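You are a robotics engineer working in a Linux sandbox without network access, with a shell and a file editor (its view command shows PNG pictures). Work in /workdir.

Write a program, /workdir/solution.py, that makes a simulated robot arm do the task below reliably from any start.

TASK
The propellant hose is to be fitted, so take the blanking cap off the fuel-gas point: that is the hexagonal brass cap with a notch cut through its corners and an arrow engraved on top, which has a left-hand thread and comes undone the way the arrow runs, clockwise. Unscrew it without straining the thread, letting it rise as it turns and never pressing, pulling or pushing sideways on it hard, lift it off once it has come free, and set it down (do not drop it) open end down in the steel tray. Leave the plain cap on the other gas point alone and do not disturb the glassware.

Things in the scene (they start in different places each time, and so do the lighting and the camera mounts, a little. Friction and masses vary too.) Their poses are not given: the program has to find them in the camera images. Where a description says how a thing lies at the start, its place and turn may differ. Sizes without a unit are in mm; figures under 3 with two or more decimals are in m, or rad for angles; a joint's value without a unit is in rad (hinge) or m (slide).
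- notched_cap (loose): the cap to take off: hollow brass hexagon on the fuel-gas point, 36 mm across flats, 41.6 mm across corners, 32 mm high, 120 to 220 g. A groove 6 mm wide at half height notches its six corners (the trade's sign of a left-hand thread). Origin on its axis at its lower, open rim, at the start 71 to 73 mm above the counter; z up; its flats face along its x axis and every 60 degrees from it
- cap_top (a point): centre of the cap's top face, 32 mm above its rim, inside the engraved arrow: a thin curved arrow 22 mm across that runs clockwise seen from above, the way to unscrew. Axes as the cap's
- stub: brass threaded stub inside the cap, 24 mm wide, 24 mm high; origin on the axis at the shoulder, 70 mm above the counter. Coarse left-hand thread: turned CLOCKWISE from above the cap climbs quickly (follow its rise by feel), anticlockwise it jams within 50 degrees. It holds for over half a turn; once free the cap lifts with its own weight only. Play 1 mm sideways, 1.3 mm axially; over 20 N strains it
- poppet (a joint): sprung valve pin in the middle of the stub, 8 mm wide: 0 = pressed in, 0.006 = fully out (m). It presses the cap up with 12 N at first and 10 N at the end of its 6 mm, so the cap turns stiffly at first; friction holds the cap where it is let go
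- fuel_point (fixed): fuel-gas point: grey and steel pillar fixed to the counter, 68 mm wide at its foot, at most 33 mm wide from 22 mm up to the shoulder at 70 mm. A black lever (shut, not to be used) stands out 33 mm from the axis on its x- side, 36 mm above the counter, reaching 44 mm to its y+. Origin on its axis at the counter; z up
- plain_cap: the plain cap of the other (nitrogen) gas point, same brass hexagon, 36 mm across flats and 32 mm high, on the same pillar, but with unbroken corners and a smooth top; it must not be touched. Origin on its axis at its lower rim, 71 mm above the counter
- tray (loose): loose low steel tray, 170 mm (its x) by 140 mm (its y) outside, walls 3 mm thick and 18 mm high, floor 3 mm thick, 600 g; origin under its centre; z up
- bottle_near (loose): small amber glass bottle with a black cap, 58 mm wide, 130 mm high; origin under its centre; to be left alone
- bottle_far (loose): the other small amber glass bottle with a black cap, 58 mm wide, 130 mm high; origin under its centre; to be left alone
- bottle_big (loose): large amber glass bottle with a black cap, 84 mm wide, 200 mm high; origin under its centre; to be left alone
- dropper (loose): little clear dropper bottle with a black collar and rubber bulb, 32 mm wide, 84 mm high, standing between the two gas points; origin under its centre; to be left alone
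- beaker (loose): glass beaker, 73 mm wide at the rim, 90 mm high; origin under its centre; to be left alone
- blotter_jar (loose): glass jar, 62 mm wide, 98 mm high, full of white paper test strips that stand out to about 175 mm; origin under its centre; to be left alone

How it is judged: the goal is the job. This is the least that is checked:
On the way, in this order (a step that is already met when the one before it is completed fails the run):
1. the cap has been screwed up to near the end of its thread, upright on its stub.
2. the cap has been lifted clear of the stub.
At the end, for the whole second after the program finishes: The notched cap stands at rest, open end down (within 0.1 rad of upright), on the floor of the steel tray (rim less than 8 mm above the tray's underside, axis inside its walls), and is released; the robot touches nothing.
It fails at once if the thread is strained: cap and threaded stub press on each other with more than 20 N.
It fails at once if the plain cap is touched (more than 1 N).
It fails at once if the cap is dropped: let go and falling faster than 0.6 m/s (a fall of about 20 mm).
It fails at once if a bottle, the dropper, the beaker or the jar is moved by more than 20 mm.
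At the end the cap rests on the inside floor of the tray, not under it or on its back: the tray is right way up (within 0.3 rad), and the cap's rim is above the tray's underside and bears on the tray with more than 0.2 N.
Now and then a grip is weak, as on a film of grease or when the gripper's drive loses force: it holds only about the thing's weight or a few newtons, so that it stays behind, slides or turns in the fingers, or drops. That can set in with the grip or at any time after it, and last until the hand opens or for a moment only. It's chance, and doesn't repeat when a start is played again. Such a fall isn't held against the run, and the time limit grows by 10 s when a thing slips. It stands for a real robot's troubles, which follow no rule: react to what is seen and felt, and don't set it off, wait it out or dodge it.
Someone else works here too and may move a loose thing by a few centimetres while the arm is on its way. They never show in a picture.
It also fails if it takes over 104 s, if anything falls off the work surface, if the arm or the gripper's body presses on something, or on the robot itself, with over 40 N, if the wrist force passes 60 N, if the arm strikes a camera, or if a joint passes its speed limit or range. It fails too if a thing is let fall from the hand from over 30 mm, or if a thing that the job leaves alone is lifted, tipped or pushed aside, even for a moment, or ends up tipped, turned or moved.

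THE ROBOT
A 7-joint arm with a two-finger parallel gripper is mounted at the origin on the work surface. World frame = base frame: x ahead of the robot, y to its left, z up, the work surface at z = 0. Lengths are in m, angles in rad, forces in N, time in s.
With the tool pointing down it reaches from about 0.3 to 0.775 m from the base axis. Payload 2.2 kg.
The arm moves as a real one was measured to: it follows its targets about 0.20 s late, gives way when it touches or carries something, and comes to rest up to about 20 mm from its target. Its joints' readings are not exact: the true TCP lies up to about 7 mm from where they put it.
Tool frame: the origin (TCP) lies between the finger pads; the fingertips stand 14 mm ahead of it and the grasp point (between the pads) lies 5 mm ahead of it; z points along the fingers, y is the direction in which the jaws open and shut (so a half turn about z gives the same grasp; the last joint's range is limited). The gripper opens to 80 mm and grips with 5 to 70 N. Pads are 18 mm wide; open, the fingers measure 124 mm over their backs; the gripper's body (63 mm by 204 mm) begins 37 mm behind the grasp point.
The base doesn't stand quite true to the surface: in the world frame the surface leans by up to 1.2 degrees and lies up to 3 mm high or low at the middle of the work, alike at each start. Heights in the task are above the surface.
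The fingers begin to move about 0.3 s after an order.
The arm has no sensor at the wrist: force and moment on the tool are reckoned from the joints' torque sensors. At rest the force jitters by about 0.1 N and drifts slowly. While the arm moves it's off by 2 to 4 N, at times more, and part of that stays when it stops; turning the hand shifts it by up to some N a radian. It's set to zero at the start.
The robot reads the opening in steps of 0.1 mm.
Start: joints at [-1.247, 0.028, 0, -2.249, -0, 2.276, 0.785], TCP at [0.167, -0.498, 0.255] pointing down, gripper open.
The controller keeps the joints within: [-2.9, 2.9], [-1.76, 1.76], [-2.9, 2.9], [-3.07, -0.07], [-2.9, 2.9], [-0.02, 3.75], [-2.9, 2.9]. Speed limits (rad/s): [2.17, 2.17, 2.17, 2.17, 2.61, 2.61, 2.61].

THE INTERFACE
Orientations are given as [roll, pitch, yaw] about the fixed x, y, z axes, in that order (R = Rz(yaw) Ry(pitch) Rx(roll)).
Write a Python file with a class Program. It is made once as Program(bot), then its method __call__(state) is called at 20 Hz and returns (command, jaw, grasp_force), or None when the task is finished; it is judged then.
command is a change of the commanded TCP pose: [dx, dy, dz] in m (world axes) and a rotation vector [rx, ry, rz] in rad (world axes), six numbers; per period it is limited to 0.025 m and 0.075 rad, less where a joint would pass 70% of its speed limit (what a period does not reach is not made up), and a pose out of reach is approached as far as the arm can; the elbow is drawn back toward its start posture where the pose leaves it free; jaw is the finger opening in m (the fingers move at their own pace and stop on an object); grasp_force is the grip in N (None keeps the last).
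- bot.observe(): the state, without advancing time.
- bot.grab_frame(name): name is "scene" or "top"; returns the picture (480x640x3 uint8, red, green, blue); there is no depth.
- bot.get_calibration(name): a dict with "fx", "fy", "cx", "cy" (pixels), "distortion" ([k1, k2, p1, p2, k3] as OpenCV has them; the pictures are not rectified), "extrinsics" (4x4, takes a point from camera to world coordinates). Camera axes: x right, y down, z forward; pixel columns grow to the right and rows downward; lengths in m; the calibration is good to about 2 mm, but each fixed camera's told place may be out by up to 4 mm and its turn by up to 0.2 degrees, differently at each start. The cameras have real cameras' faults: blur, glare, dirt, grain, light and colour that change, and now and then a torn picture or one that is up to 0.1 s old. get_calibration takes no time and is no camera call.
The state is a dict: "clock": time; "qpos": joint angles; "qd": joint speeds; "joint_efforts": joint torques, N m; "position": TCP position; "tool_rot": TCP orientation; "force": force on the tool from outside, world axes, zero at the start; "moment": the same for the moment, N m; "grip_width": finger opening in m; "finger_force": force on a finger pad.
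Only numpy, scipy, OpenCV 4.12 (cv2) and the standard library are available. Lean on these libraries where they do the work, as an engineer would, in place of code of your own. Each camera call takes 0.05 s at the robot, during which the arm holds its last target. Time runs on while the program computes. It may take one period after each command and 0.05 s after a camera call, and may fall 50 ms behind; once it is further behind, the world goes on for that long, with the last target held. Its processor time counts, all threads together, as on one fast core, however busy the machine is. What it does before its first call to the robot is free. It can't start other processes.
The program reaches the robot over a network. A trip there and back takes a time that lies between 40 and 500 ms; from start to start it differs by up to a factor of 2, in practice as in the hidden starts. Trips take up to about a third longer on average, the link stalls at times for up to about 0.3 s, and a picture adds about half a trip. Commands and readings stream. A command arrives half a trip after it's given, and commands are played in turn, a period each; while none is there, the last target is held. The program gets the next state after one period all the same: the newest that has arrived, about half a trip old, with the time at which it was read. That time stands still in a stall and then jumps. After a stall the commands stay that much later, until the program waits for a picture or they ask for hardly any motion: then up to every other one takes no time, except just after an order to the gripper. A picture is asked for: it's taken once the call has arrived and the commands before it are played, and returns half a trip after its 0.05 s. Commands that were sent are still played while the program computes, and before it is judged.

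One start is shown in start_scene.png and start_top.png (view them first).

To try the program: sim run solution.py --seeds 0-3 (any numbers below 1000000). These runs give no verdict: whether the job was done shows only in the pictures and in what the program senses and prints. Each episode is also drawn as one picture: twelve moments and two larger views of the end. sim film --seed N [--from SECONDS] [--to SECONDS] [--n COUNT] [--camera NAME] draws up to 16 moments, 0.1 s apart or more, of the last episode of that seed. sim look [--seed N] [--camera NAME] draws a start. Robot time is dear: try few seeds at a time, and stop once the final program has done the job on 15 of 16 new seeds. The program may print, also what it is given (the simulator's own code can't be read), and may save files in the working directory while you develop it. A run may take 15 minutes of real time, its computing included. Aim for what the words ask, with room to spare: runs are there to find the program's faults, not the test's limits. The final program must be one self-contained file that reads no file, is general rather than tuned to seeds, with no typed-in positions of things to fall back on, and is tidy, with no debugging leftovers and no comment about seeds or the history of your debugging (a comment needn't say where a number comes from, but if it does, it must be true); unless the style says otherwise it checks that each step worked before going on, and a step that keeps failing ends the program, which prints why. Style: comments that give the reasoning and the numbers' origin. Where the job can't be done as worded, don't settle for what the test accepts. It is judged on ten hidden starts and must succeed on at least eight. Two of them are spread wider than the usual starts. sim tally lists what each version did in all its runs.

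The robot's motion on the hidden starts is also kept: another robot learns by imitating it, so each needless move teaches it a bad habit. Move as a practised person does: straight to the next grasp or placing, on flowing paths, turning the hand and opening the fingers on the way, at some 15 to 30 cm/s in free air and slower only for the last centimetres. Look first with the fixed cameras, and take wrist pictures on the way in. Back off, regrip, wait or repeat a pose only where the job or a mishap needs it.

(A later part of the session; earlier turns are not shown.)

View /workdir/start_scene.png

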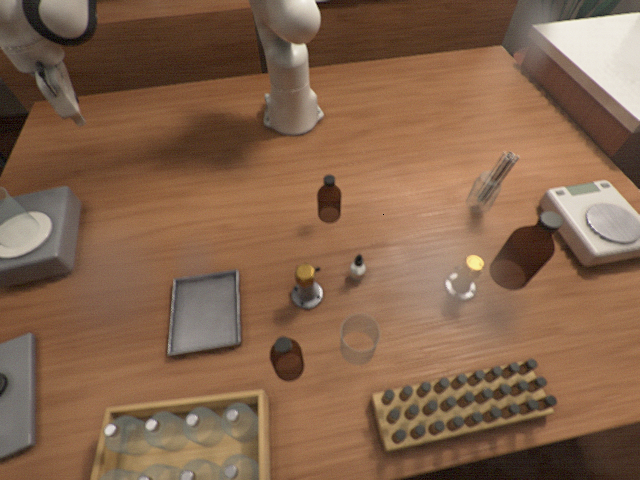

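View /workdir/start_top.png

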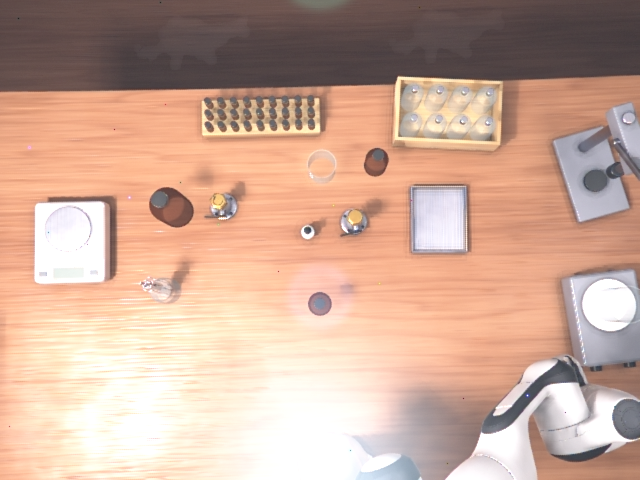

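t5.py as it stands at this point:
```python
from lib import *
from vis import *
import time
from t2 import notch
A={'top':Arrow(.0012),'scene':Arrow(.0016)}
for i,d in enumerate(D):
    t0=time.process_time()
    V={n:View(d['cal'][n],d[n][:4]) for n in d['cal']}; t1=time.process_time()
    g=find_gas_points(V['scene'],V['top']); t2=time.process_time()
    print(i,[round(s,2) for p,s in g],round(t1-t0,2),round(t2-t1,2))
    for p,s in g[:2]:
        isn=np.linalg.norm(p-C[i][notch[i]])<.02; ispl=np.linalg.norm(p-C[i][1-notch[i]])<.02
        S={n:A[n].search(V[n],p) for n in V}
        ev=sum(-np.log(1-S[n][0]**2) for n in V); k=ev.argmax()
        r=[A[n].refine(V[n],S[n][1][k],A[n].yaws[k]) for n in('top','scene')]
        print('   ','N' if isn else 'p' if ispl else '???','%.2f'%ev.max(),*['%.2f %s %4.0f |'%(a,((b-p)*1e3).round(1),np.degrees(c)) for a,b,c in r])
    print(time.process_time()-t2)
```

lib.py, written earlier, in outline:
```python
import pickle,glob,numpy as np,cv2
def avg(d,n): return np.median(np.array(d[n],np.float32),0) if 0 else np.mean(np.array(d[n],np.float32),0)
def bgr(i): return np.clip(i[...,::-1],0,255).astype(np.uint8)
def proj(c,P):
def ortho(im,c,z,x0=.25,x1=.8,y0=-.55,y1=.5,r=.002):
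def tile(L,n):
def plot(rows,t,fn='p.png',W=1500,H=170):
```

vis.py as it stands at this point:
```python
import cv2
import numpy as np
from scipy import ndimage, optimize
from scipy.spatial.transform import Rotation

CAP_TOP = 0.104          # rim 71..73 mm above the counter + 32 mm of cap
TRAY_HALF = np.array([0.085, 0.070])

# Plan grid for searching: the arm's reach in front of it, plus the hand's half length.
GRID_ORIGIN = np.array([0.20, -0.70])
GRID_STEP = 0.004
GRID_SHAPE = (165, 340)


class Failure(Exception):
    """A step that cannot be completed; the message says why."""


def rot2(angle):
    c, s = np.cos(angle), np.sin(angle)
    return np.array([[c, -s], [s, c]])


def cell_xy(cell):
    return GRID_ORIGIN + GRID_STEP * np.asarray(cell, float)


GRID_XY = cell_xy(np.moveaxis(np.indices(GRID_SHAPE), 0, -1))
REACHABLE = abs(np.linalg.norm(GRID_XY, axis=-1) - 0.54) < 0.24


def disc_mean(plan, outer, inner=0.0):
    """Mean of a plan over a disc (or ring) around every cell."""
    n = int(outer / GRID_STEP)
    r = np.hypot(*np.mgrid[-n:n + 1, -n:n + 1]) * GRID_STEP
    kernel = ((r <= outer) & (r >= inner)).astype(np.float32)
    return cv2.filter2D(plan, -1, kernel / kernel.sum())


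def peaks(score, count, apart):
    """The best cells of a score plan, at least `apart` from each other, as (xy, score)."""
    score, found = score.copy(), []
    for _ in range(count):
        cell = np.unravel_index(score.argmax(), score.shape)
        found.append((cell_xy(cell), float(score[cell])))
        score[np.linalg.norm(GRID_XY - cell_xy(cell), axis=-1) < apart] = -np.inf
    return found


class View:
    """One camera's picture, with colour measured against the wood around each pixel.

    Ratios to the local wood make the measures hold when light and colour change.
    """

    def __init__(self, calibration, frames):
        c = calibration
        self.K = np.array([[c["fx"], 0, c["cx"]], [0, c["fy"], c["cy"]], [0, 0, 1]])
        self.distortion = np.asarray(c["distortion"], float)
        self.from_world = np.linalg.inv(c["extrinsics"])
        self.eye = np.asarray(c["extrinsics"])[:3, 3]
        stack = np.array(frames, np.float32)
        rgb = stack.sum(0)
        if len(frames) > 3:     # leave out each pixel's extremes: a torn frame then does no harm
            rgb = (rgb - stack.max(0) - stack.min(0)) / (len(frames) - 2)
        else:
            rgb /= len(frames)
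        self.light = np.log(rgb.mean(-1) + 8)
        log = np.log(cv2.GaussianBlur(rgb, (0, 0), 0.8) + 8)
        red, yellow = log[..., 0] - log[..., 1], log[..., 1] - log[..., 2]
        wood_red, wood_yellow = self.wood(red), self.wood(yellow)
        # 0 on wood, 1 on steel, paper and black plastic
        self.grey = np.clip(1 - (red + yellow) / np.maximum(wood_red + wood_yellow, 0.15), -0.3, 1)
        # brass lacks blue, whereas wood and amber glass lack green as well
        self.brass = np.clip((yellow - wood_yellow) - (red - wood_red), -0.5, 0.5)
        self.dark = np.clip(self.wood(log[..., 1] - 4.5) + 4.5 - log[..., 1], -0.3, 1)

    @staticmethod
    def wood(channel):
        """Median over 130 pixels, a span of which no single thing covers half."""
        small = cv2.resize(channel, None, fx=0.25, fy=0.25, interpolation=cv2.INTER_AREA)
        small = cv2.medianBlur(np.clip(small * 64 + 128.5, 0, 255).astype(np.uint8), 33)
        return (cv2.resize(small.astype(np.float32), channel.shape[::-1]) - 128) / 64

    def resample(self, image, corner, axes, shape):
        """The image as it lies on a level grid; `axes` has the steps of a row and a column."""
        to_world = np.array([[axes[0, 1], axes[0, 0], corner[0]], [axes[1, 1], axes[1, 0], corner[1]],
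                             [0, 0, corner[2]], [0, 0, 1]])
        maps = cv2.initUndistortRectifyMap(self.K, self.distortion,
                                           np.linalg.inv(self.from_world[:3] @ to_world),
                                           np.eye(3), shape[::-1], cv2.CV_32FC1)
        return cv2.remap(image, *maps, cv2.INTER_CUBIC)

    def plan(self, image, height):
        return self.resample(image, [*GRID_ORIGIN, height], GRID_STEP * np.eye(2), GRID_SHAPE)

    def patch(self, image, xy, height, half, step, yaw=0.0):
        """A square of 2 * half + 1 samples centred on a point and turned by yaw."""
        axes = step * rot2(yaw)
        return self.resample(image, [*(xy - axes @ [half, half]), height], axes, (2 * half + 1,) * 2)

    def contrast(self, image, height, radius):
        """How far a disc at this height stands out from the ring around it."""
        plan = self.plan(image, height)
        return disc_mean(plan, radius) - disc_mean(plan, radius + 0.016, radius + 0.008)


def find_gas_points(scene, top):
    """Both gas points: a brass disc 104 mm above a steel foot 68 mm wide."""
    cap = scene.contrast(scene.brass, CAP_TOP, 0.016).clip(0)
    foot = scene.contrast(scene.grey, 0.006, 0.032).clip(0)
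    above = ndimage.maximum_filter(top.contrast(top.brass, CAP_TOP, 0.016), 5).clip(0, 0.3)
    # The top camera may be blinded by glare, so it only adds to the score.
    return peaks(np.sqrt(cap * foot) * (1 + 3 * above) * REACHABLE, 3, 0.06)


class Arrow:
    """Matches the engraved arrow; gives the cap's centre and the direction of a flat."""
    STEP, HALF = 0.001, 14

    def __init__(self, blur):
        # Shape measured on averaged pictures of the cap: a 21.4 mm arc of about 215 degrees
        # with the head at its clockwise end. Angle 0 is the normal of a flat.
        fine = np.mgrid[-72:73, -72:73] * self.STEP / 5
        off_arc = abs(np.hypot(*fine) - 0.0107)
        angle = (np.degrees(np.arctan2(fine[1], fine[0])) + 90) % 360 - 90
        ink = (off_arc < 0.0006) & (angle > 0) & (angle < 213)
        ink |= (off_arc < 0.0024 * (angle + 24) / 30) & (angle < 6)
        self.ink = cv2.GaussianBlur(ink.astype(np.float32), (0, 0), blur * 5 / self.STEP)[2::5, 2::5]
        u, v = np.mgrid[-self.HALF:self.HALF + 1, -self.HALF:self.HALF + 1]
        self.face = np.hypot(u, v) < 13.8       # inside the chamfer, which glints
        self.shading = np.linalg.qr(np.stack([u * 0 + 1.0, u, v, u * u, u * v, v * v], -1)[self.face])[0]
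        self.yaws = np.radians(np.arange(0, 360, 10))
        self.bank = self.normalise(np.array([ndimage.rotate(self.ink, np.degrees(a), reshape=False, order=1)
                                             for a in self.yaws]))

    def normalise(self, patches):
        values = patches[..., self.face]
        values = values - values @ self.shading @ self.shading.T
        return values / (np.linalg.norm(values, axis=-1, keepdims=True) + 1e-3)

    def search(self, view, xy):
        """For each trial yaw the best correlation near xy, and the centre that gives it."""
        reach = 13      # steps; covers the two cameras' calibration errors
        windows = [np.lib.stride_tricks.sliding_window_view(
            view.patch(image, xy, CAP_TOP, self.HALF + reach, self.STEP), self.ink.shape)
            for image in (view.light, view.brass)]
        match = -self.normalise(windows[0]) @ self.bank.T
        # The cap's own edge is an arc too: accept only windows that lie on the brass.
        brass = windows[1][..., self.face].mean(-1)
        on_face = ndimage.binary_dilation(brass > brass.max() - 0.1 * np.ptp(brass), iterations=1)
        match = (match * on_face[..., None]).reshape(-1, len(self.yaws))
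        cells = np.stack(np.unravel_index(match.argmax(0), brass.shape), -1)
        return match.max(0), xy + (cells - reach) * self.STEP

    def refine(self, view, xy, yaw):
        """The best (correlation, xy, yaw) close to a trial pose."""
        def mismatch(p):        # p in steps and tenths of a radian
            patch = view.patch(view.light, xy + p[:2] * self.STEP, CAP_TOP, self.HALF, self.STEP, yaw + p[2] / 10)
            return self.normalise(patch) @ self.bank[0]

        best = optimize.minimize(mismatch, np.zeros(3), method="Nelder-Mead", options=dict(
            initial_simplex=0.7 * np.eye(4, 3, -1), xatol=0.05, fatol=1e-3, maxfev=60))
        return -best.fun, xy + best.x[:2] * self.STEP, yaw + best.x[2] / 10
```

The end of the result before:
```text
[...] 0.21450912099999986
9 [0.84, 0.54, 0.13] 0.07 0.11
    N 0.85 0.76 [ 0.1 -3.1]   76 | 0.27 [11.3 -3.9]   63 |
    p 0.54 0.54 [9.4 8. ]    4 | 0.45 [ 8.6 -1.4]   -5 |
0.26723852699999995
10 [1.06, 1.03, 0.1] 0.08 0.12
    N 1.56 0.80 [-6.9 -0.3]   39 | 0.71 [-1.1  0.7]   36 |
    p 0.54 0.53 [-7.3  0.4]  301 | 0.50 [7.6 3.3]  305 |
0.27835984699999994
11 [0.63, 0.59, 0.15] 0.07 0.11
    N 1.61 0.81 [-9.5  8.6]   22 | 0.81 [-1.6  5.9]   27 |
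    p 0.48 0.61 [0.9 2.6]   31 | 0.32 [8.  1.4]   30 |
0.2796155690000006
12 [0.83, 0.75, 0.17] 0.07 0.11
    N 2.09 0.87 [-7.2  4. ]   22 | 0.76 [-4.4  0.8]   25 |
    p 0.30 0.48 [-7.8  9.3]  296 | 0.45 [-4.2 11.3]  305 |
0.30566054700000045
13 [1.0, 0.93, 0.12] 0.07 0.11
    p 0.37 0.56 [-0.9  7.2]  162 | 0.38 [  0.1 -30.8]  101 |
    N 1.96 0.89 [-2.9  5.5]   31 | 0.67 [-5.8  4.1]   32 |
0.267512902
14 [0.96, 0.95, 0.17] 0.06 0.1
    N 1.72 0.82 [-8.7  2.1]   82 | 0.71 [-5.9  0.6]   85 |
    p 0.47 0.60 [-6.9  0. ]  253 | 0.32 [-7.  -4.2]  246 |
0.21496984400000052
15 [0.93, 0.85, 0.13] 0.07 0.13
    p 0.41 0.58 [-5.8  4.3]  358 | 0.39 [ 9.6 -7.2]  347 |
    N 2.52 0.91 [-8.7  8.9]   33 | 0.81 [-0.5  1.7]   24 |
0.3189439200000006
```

```bash
cd /workdir; sed -i 's/iterations=1)/iterations=4)/' vis.py; cat >> vis.py <<'E'


def find_glassware(scene, top):
    """The things taller than the gas points, as rows of x, y, radius, height."""
    def column(view, image, heights, radius):
        return np.mean([view.contrast(image, z, radius) for z in heights], 0).clip(0)

    def bottle(height, radius):
        # A dark body, and above it a black cap in which both cameras agree.
        body = column(scene, scene.dark, np.array([0.15, 0.35, 0.55]) * height, radius)
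        lids = [ndimage.maximum_filter(v.contrast(v.grey + v.dark, height - 0.005, 0.5 * radius), 3).clip(0)
                for v in (scene, top)]
        grey = disc_mean(scene.plan(scene.grey, height - 0.005), 0.4 * radius).clip(0)
        return np.cbrt(body * grey * lids[0] * (0.2 + lids[1])) * NEAR

    big = peaks(bottle(0.200, 0.042), 2, 0.06)
    small = peaks(bottle(0.130, 0.029), 4, 0.06)
    pale = scene.grey - scene.dark.clip(0)
    jar = np.min([scene.contrast(pale, z, 0.016).clip(0) for z in (0.04, 0.08, 0.12, 0.15)], 0)
    jar = peaks(jar * (0.2 + top.contrast(top.grey, 0.10, 0.028).clip(0)) * NEAR, 3, 0.06)
    return big, small, jar
E
sed -i 's/^REACHABLE = .*/&\nNEAR = abs(np.linalg.norm(GRID_XY, axis=-1) - 0.55) < 0.33/' vis.py
OMP_NUM_THREADS=1 python3 t5.py | grep -E "N|p"
cat > t6.py <<'E'
from lib import *
from vis import *
import time
L=[]
for i,d in enumerate(D):
    V={n:View(d['cal'][n],d[n][:4]) for n in d['cal']}; t1=time.process_time()
    r=find_glassware(V['scene'],V['top']); print(i,[[round(s,2) for p,s in k] for k in r],round(time.process_time()-t1,2))
    im=bgr(ortho(avg(d,'top'),d['cal']['top'],.15,.25,.85,-.3,.6,.002)).copy()
    for k,n,R,col in zip(r,(1,2,1),(42,29,31),((255,0,0),(0,255,0),(0,0,255))):
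        for p,s in k[:n]: cv2.circle(im,(int((p[1]+.3)*500),int((p[0]-.25)*500)),R//2,col,1)
    L.append(im)
cv2.imwrite('m.png',tile(L,4))
E
OMP_NUM_THREADS=1 python3 t6.py
```

View /workdir/m.png

```text
    N 2.09 0.89 [-11.2   7.8]   84 | 0.74 [-4.1 -0.9]   86 |
    p 0.68 0.54 [-8.8  9.8]  335 | 0.59 [12.6  5.6]  336 |
    p 0.50 0.61 [3.8 4.5]   95 | 0.35 [ 1.1 -9. ]   93 |
    N 1.19 0.85 [1.7 1.9]   40 | 0.36 [  9.  -15.7]   24 |
    p 0.41 0.42 [-6.  -7.3]  229 | 0.48 [-1.2 -6.1]  240 |
    N 1.54 0.79 [-3.8  2.4]   27 | 0.71 [-6.4  1. ]   36 |
    N 1.77 0.83 [-7.8 -2.5]   76 | 0.77 [-6.   0.8]   62 |
    p 0.56 0.53 [-4.4  1.7]  356 | 0.54 [-2.5  5.3]  340 |
    N 1.17 0.84 [-11.2   3.4]   41 | 0.66 [-8.2  1.9]   39 |
    p 0.47 0.47 [ 0.4 -2. ]  268 | 0.49 [  9.3 -10.1]  255 |
    p 0.57 0.59 [-0.8 -9.1]  291 | 0.40 [-1.7  7.3]  291 |
    N 2.47 0.91 [-6.5  0.2]   28 | 0.84 [-2.9  2.9]   25 |
    N 1.80 0.85 [-5.1 -0.4]   41 | 0.76 [-2.8  2.1]   32 |
    p 0.50 0.44 [-6.3  2.2]  298 | 0.55 [4.3 7. ]  279 |
    p 0.62 0.58 [ 2.  -7.4]  280 | 0.45 [ 9.3 -0.7]  277 |
    N 1.80 0.89 [-6.4  1.6]   40 | 0.67 [1.1 4.7]   36 |
    p 0.59 0.56 [-3.8 -4.7]  283 | 0.50 [ 7.6 -3.7]  276 |
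    N 1.30 0.87 [-13.7   7. ]   66 | 0.76 [-3.8  5.5]   69 |
    N 0.85 0.76 [ 0.1 -3.1]   76 | 0.27 [11.3 -3.9]   63 |
    p 0.55 0.50 [10.7  4. ]  308 | 0.55 [9.4 3.7]  328 |
    N 1.56 0.80 [-6.9 -0.3]   39 | 0.71 [-1.1  0.7]   36 |
    p 0.58 0.53 [-7.3  0.4]  301 | 0.50 [7.7 3.3]  304 |
    N 1.75 0.81 [-9.5  8.6]   22 | 0.81 [-1.6  5.8]   28 |
    p 0.70 0.60 [1.6 1.6]   39 | 0.49 [-2.9  9.3]   40 |
    N 2.09 0.87 [-7.2  4. ]   22 | 0.76 [-4.4  0.8]   25 |
    p 0.57 0.44 [ 0.7 12.2]  335 | 0.60 [8.3 6.2]  349 |
    p 0.59 0.48 [-0.4  7.8]  349 | 0.60 [11.5  6.5]  345 |
    N 1.96 0.89 [-2.9  5.5]   31 | 0.67 [-5.8  4.1]   32 |
    N 1.72 0.82 [-8.7  2.1]   82 | 0.71 [-5.9  0.6]   85 |
    p 0.49 0.60 [-6.9  0. ]  253 | 0.32 [-6.9 -4.3]  246 |
    p 0.53 0.58 [-5.7  4.2]    1 | 0.55 [ 4.9 10.2]    2 |
    N 2.52 0.91 [-8.7  8.9]   33 | 0.81 [-0.5  1.7]   24 |
0 [[0.61, 0.31], [0.78, 0.73, 0.34, 0.3], [0.09, 0.09, 0.08]] 0.48
1 [[0.64, 0.22], [0.73, 0.69, 0.28, 0.25], [0.11, 0.11, 0.06]] 0.47
2 [[0.48, 0.31], [0.75, 0.74, 0.26, 0.24], [0.15, 0.13, 0.12]] 0.48
3 [[0.52, 0.21], [0.69, 0.68, 0.26, 0.24], [0.17, 0.1, 0.06]] 0.48
4 [[0.4, 0.27], [0.77, 0.74, 0.34, 0.32], [0.14, 0.14, 0.13]] 0.47
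5 [[0.65, 0.32], [0.67, 0.57, 0.29, 0.24], [0.17, 0.15, 0.11]] 0.48
6 [[0.59, 0.23], [0.65, 0.65, 0.27, 0.24], [0.21, 0.17, 0.08]] 0.47
7 [[0.65, 0.22], [0.64, 0.61, 0.29, 0.26], [0.1, 0.04, 0.04]] 0.47
8 [[0.61, 0.25], [0.74, 0.72, 0.34, 0.32], [0.12, 0.06, 0.06]] 0.48
9 [[0.37, 0.24], [0.7, 0.61, 0.24, 0.23], [0.19, 0.09, 0.09]] 0.48
10 [[0.67, 0.28], [0.79, 0.73, 0.34, 0.29], [0.1, 0.07, 0.06]] 0.48
11 [[0.64, 0.21], [0.71, 0.62, 0.34, 0.22], [0.17, 0.09, 0.09]] 0.58
12 [[0.53, 0.28], [0.77, 0.66, 0.29, 0.23], [0.15, 0.14, 0.1]] 0.52
13 [[0.57, 0.23], [0.77, 0.72, 0.31, 0.26], [0.17, 0.1, 0.06]] 0.48
14 [[0.59, 0.29], [0.65, 0.64, 0.3, 0.29], [0.19, 0.06, 0.06]] 0.48
15 [[0.62, 0.33], [0.7, 0.68, 0.34, 0.28], [0.15, 0.13, 0.06]] 0.49
```

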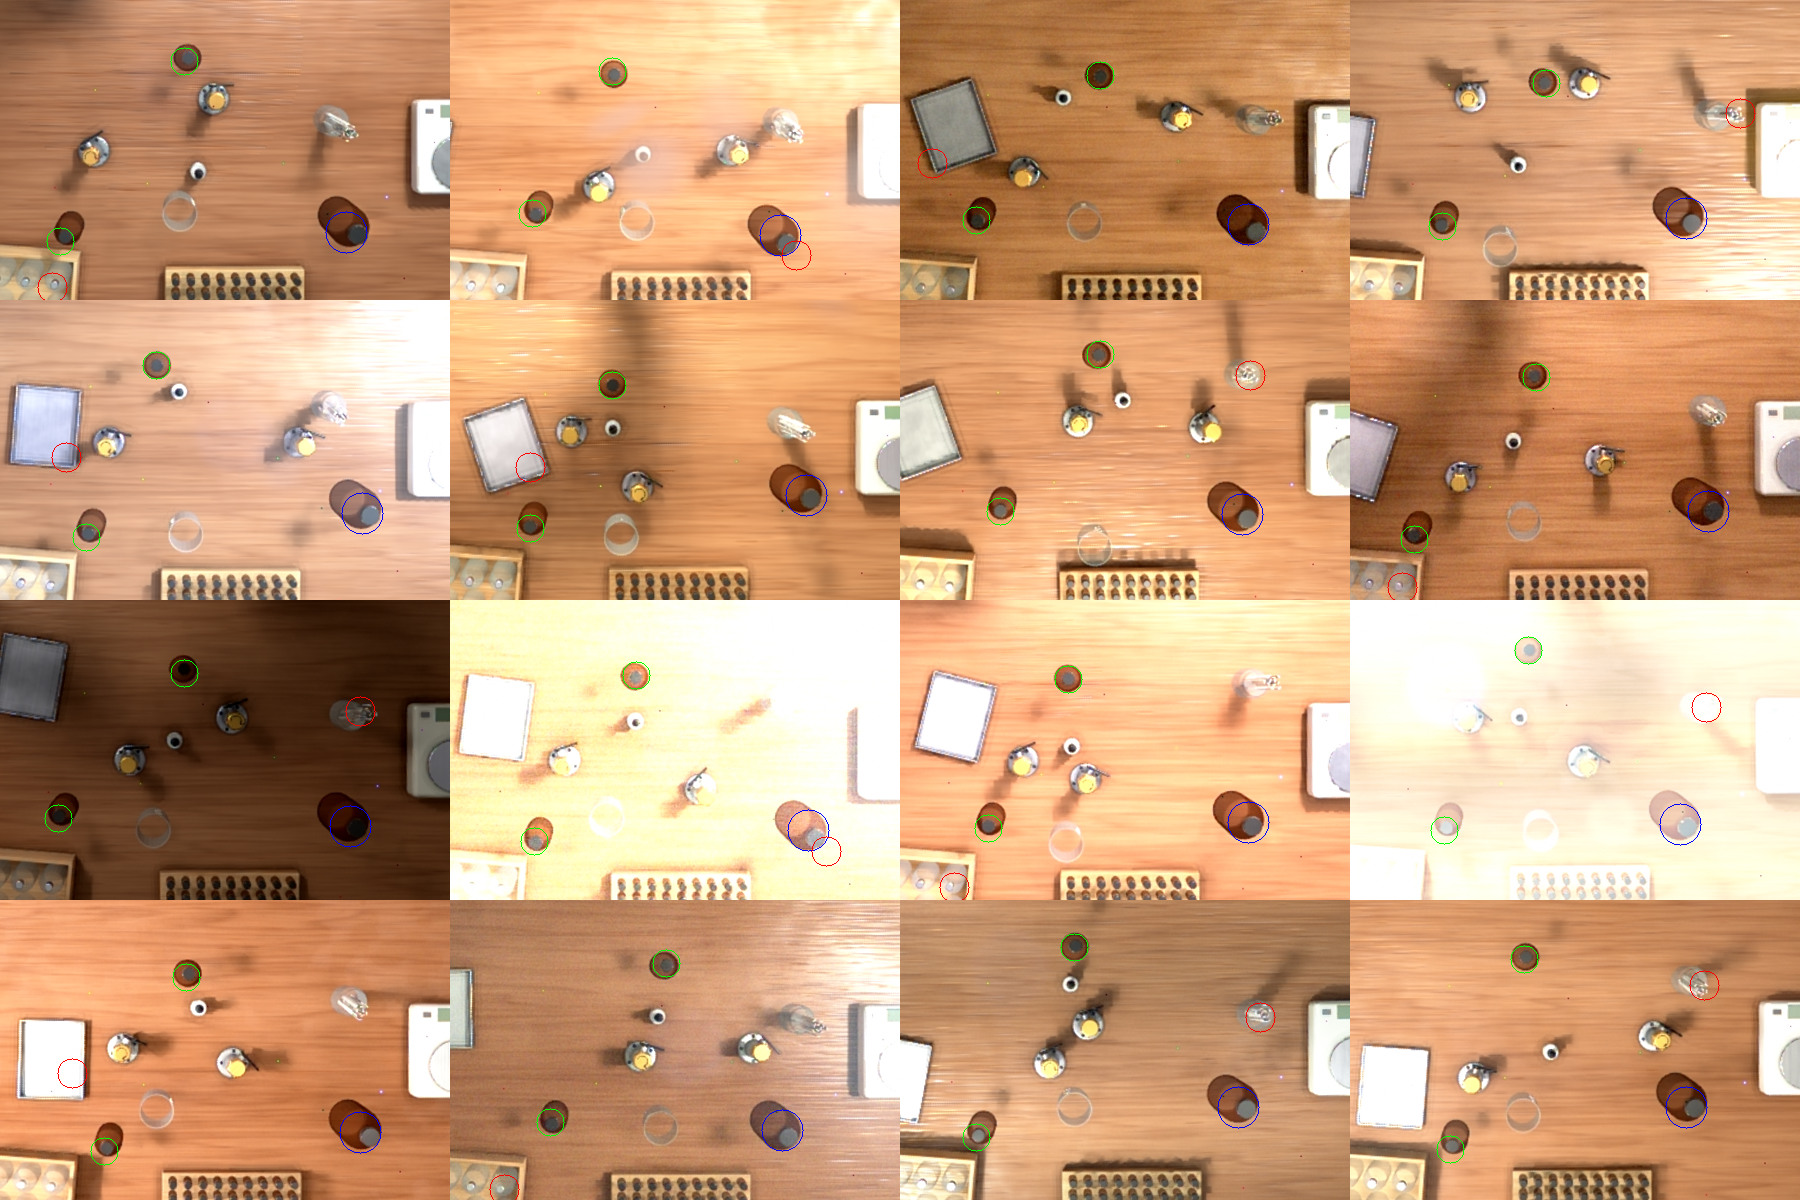

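```bash
cd /workdir; cat >> lib.py <<'E'
JP=[(338,124),(786,128),(1261,119),(1726,115),(331,409),(792,424),(1244,375),(1710,411),(354,713),(780,700),(1260,683),(1700,708),(351,1003),(805,1020),(1257,1016),(1694,983)]
JAR=[(.25+(v%300)*.002,-.3+(u%450)*.002+.004) for u,v in JP]
E
cat > t7.py <<'E'
from lib import *
from vis import *
L=[]
for i,d in enumerate(D):
    V={n:View(d['cal'][n],d[n][:4]) for n in d['cal']}
    p=np.array(JAR[i])
    for n in('top','scene'):
        v=V[n]
        L.append(bgr(v.patch(avg(d,n).astype(np.float32),p,.12,100,.001)))
        L.append(bgr(np.dstack([v.patch(v.grey,p,.12,100,.001)*255]*3)))
cv2.imwrite('m.png',tile(L,8))
E
python3 t7.py
```

View /workdir/m.png

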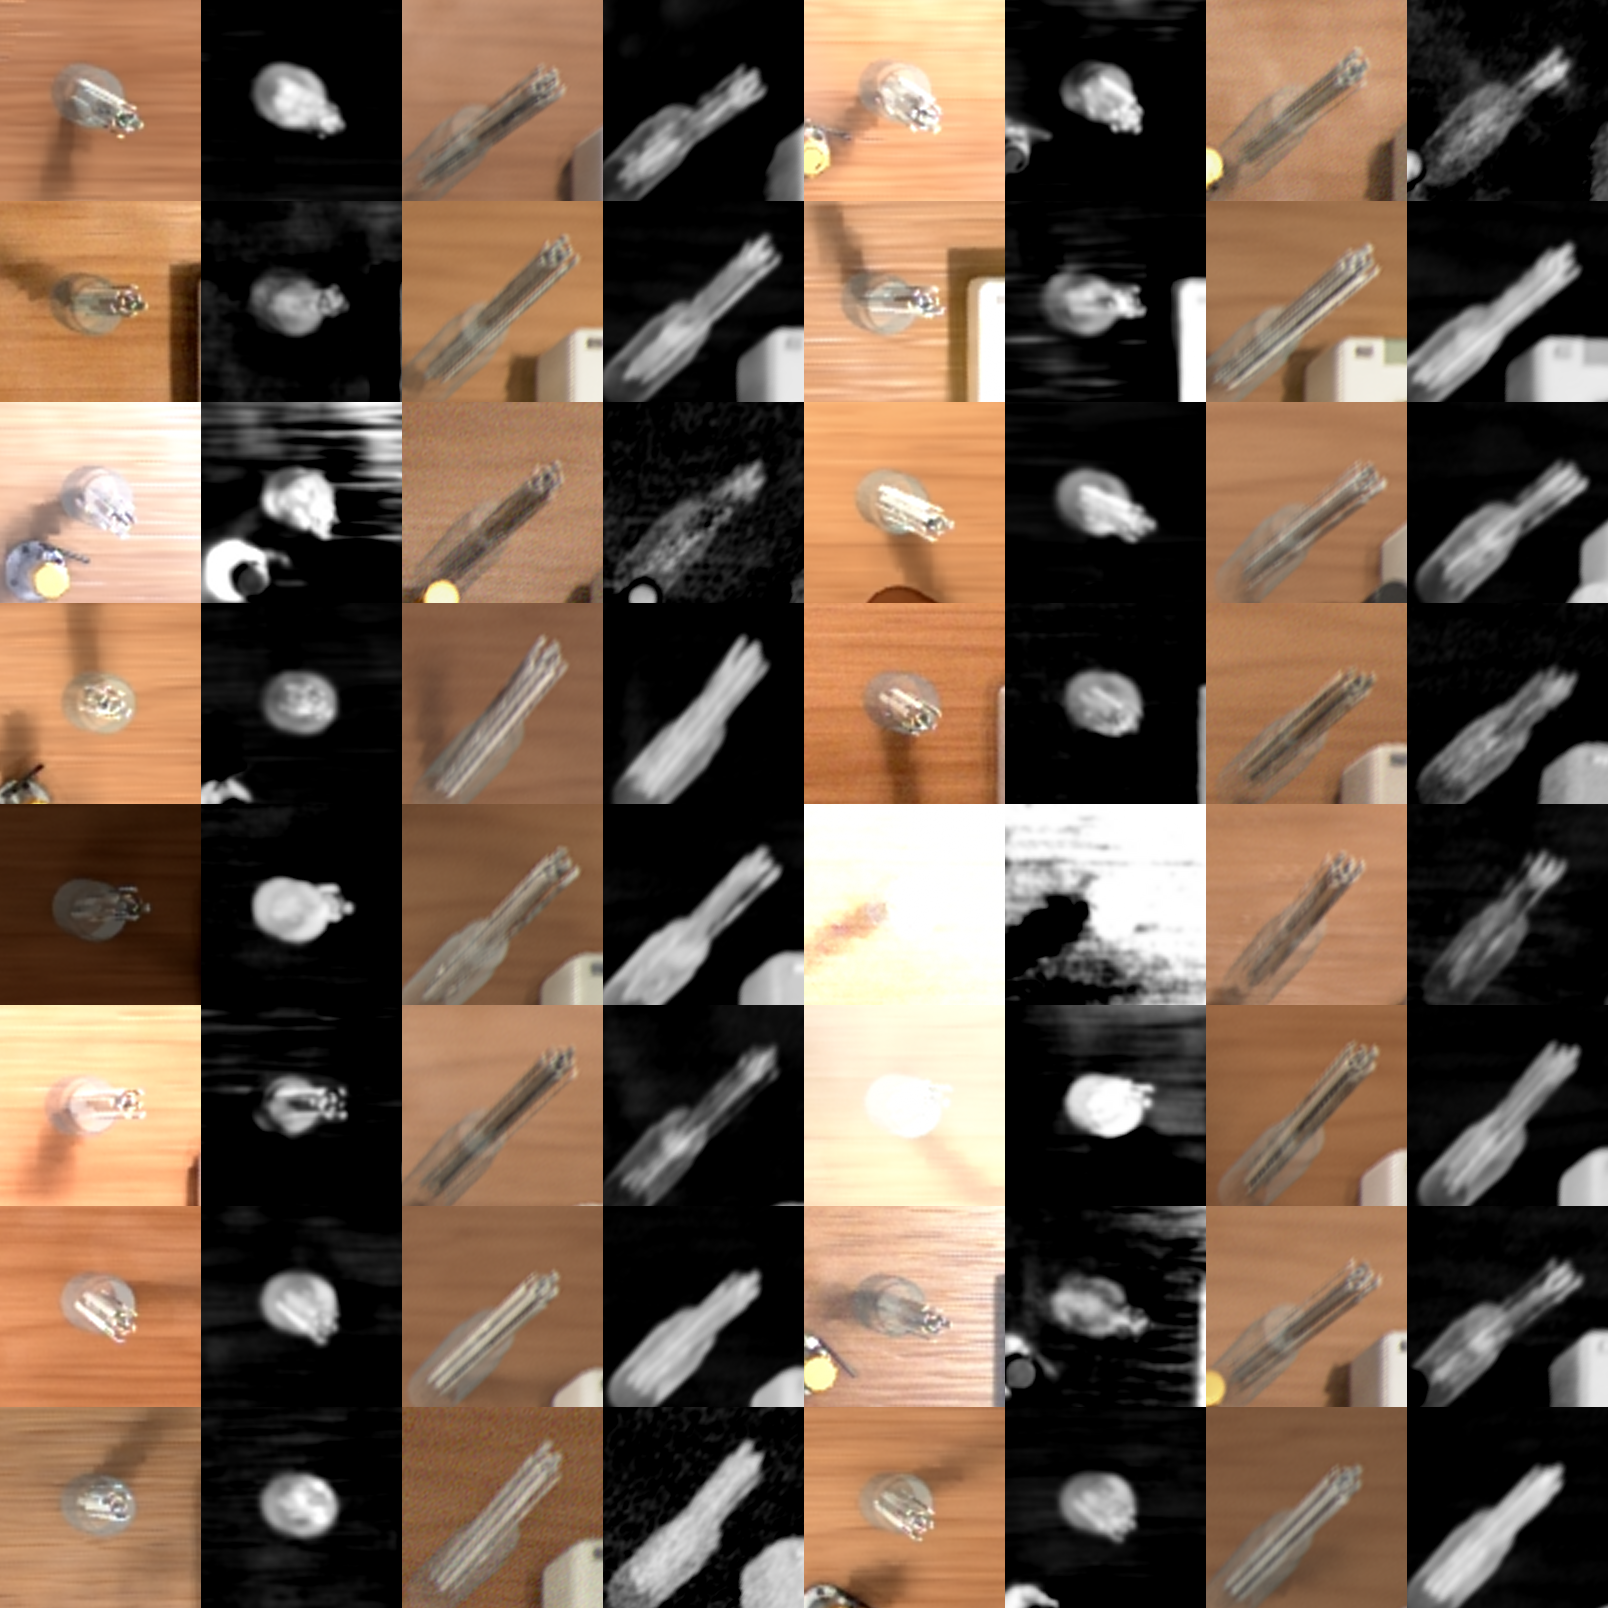

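```bash
cd /workdir; python3 - <<'E'
s=open('vis.py').read()
s=s[:s.index("def find_glassware")]+'''def find_bottles(scene, top, height, radius, count):
    """Amber bottles of one size: a dark body under a black lid on which both cameras agree."""
    body = np.mean([scene.contrast(scene.dark, z * height, radius) for z in (0.2, 0.5)], 0).clip(0)
    lid, lid_above = (v.contrast(v.grey, height - 0.004, 0.45 * radius).clip(0) for v in (scene, top))
    score = np.cbrt(body * lid * (0.2 + ndimage.maximum_filter(lid_above, 3)))
    return peaks(score * NEAR, count, 2 * radius)


def find_strips(scene, top, others):
    """The tips of the jar's paper strips: in the oblique view, the end of a narrow grey streak."""
    sight = GRID_XY - scene.eye[:2]
    across = 0.04 / GRID_STEP * sight[..., ::-1] * [1, -1] / np.linalg.norm(sight, axis=-1, keepdims=True)
    cells = np.moveaxis(np.indices(GRID_SHAPE), 0, -1)
    sides = [(cells + s * across)[..., ::-1].astype(np.float32) for s in (1, -1)]

    def streak(height, lean):
        plan = disc_mean(scene.plan(scene.grey, height), 0.009)
        ridge = plan - np.maximum(*(cv2.remap(plan, s, None, cv2.INTER_NEAREST) for s in sides))
        return ndimage.maximum_filter(ridge, lean).clip(0)

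    # The bundle leans in the jar, so lower down it may lie a few cells to the side.
    stem = np.min([streak(0.165, 1), streak(0.135, 3), streak(0.105, 3), streak(0.075, 5), streak(0.045, 7)], 0)
    tips, tips_above = (v.contrast(v.grey, 0.172, 0.014).clip(0) for v in (scene, top))
    score = np.cbrt(stem * tips * (0.1 + ndimage.maximum_filter(tips_above, 3))) * NEAR
    for xy in others:
        score[np.linalg.norm(GRID_XY - xy, axis=-1) < 0.05] = 0
    return peaks(score, 2, 0.06)


def find_tray(scene):
    """The tray's (xy, yaw, score): a 170 x 140 mm patch of steel with wood all around it."""
    plan = scene.plan(scene.grey, 0.009).clip(0, 0.7) / 0.7
    offsets = np.moveaxis(np.mgrid[-34:35, -34:35], 0, -1) * GRID_STEP
    best = (None, None, -np.inf)
    for yaw in np.radians(np.arange(-90, 90, 7.5)):
        outside = (abs(offsets @ rot2(yaw)) - TRAY_HALF).max(-1)
        floor, border = outside < -0.002, (outside > 0.006) & (outside < 0.022)
        kernel = (floor / floor.sum() - border / border.sum()).astype(np.float32)
        score = cv2.filter2D(plan, -1, kernel) * NEAR
        if score.max() > best[2]:
            best = (cell_xy(np.unravel_index(score.argmax(), GRID_SHAPE)), yaw, score.max())
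    return best
'''
s=s.replace("""        return cv2.remap(image, *maps, cv2.INTER_CUBIC)

    def plan(self, image, height):
        return self.resample(image, [*GRID_ORIGIN, height], GRID_STEP * np.eye(2), GRID_SHAPE)
""","""        return cv2.remap(image, *maps, interpolation)

    def plan(self, image, height):
        return self.resample(image, [*GRID_ORIGIN, height], GRID_STEP * np.eye(2), GRID_SHAPE, cv2.INTER_LINEAR)
""").replace("corner, axes, shape):","corner, axes, shape, interpolation=cv2.INTER_CUBIC):")
open('vis.py','w').write(s)
E
cat > t6.py <<'E'
from lib import *
from vis import *
import time
L=[]
for i,d in enumerate(D):
    V={n:View(d['cal'][n],d[n][:4]) for n in d['cal']}; t1=time.process_time(); sc,tp=V['scene'],V['top']
    r=[find_bottles(sc,tp,.2,.042,2),find_bottles(sc,tp,.13,.029,3)]
    r.append(find_strips(sc,tp,[r[0][0][0],r[1][0][0],r[1][1][0],*C[i]])); t2=time.process_time()
    tr=find_tray(sc)
    print(i,[[round(s,2) for p,s in k] for k in r],round(t2-t1,2),tr,time.process_time()-t2)
    im=bgr(ortho(avg(d,'top'),d['cal']['top'],.15,.25,.85,-.55,.5,.002)).copy()
    px=lambda p:(int((p[1]+.55)*500),int((p[0]-.25)*500))
    for k,n,R,col in zip(r,(1,2,1),(42,29,22),((255,0,0),(0,255,0),(0,0,255))):
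        for p,s in k[:n]: cv2.circle(im,px(p),R//2,col,1)
    E=tp.eye
    cv2.polylines(im,[np.array([px(E[:2]+(tr[0]+rot2(tr[1])@(TRAY_HALF*s)-E[:2])*(E[2]-.15)/(E[2]-.018)) for s in([1,1],[1,-1],[-1,-1],[-1,1])])],True,(255,0,255))
    L.append(im)
cv2.imwrite('m.png',tile(L,3))
E
OMP_NUM_THREADS=1 python3 t6.py
```

View /workdir/m.png

```text
0 [[0.52, 0.36], [0.76, 0.74, 0.48], [0.45, 0.38]] 0.38 (array([ 0.492, -0.456]), np.float64(-0.2617993877991494), np.float32(0.95291924)) 0.615221893
1 [[0.72, 0.29], [0.71, 0.66, 0.37], [0.5, 0.41]] 0.33 (array([ 0.56 , -0.412]), np.float64(-0.1308996938995747), np.float32(0.91138214)) 0.6248032239999999
2 [[0.6, 0.3], [0.74, 0.72, 0.3], [0.53, 0.4]] 0.34 (array([ 0.5  , -0.212]), np.float64(0.2617993877991494), np.float32(0.9487559)) 0.6229640249999999
3 [[0.6, 0.29], [0.7, 0.66, 0.31], [0.63, 0.36]] 0.33 (array([ 0.564, -0.352]), np.float64(-0.1308996938995747), np.float32(0.9797489)) 0.7845413529999998
4 [[0.49, 0.27], [0.78, 0.72, 0.44], [0.4, 0.39]] 0.34 (array([ 0.508, -0.232]), np.float64(-0.1308996938995747), np.float32(0.9677141)) 0.6388104300000004
5 [[0.51, 0.32], [0.64, 0.61, 0.3], [0.55, 0.38]] 0.33 (array([ 0.552, -0.208]), np.float64(0.39269908169872414), np.float32(0.91313374)) 0.6325487789999995
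6 [[0.53, 0.29], [0.64, 0.61, 0.29], [0.58, 0.35]] 0.33 (array([ 0.52 , -0.288]), np.float64(0.39269908169872414), np.float32(0.9306982)) 0.6445249309999994
7 [[0.49, 0.28], [0.69, 0.67, 0.26], [0.44, 0.34]] 0.34 (array([ 0.568, -0.312]), np.float64(-0.2617993877991494), np.float32(0.9732775)) 0.6288250380000004
8 [[0.47, 0.33], [0.69, 0.57, 0.4], [0.57, 0.36]] 0.34 (array([ 0.4  , -0.264]), np.float64(-0.1308996938995747), np.float32(0.95105684)) 0.6177332910000004
9 [[0.6, 0.33], [0.69, 0.57, 0.34], [0.39, 0.35]] 0.34 (array([ 0.48 , -0.228]), np.float64(-0.1308996938995747), np.float32(0.98498106)) 0.63479025
10 [[0.65, 0.34], [0.76, 0.73, 0.34], [0.4, 0.35]] 0.34 (array([ 0.488, -0.204]), np.float64(-0.2617993877991494), np.float32(0.9885201)) 0.6345168650000002
11 [[0.71, 0.31], [0.77, 0.71, 0.36], [0.55, 0.37]] 0.34 (array([ 0.368, -0.432]), np.float64(0.1308996938995747), np.float32(0.8757431)) 0.6357729420000009
12 [[0.47, 0.31], [0.74, 0.65, 0.32], [0.54, 0.31]] 0.34 (array([ 0.584, -0.22 ]), np.float64(0.0), np.float32(0.9649742)) 0.635764494
13 [[0.74, 0.32], [0.75, 0.67, 0.33], [0.48, 0.44]] 0.37 (array([ 0.46 , -0.352]), np.float64(0.0), np.float32(0.9718847)) 0.6419709589999982
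14 [[0.55, 0.39], [0.7, 0.61, 0.35], [0.58, 0.32]] 0.34 (array([ 0.62 , -0.344]), np.float64(-0.1308996938995747), np.float32(0.9795539)) 0.7283351929999995
15 [[0.52, 0.34], [0.67, 0.64, 0.33], [0.57, 0.42]] 0.34 (array([ 0.644, -0.24 ]), np.float64(-0.1308996938995747), np.float32(0.9845772)) 0.7015844290000004
```

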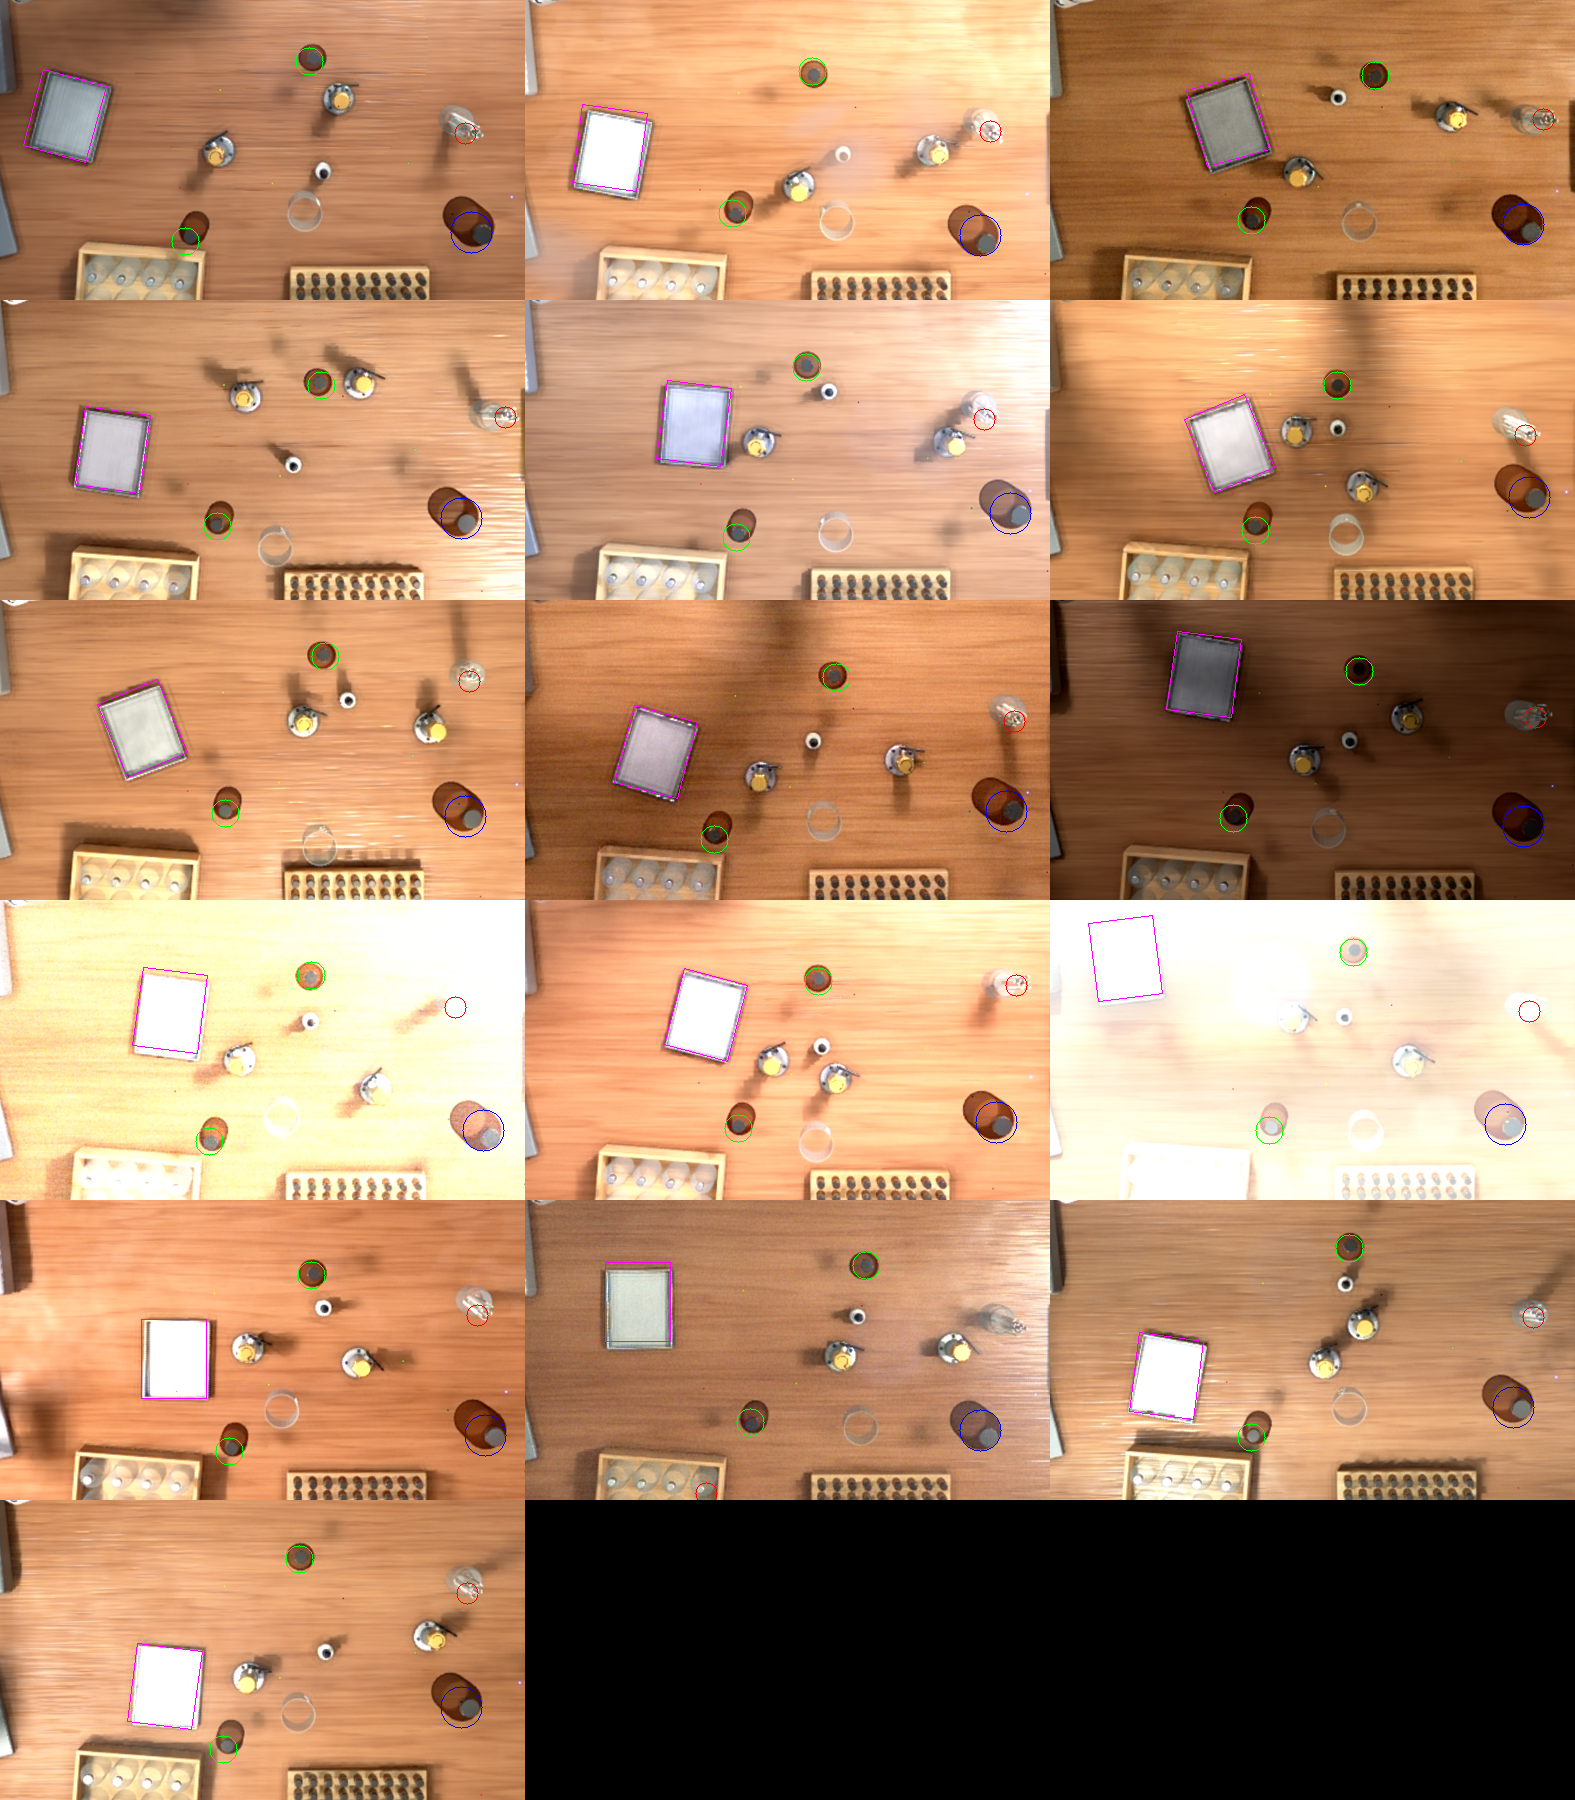

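```bash
cd /workdir; cat > t8.py <<'E'
from lib import *
from vis import *
PL=[]
for i,d in enumerate(D):
    V={n:View(d['cal'][n],d[n]) for n in d['cal']}
    hp=lambda a:np.clip(cv2.GaussianBlur(a,(0,0),(1))-cv2.GaussianBlur(a,(0,0),4),-.03,.03)
    zs=np.arange(-.024,.0241,.002); S=[]
    for z in zs:
        a,b=[hp(V[n].resample(V[n].light,[.25,-.5,z],.002*np.eye(2),(240,500))) for n in V]
        bl=lambda x:x.reshape(4,60,10,50).sum((1,3)); S.append(bl(a*b)/np.sqrt(bl(a*a)*bl(b*b)+1e-9))
    S=np.array(S); z=zs[S.argmax(0)]; ok=S.max(0)>.4
    X,Y=np.meshgrid(.31+.12*np.arange(4),-.45+.1*np.arange(10),indexing='ij')
    if ok.sum()<10: print('few');continue
    A=np.c_[np.ones(ok.sum()),X[ok]-.5,Y[ok]]
    r=optimize.least_squares(lambda p:A@p-z[ok],np.zeros(3),loss='cauchy',f_scale=.002); print(ok.sum(),(r.x*1e3).round(1),np.median(abs(r.fun))*1e3); PL.append(r.x)
print(np.mean(PL,0),np.median(PL,0),np.std(PL,0)/np.sqrt(len(PL)))
E
python3 t8.py
```

```text
30 [-10.2  -4.  -10.8] 0.5719695925146167
34 [ 11.3   3.5 -11.7] 0.6487503466510663
33 [  7.4  14.7 -10.3] 0.7830777466848685
34 [ -2.    2.5 -10.8] 0.8115657156677225
25 [-4.4 -1.1 -8.4] 1.4712864921725028
28 [-2.3 -7.6 -4.4] 0.6886992542877244
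27 [  1.1  -0.2 -16.7] 0.7251900102530264
33 [ -5.7  -3.2 -13.4] 0.49933970672909084
28 [ -8.1  -0.7 -14. ] 0.6261053558715296
23 [ 7.8 14.2 -8.6] 1.0009077448017607
31 [-4.9 -5.  -6.2] 1.3079600021131745
28 [ -7.1  -3.5 -11.6] 0.6752312912275157
35 [ -5.2   2.5 -13.3] 0.7342190683421843
28 [  4.4   7.7 -16.6] 1.0276972414106964
22 [ -3.7   2.  -11.2] 0.7354410583132183
30 [ -5.2  -0.2 -15.3] 0.5982818580974782
[-0.00167703  0.0013576  -0.01146602] [-0.00404966 -0.00022478 -0.01143005] [0.00152326 0.00153319 0.00083961]
```

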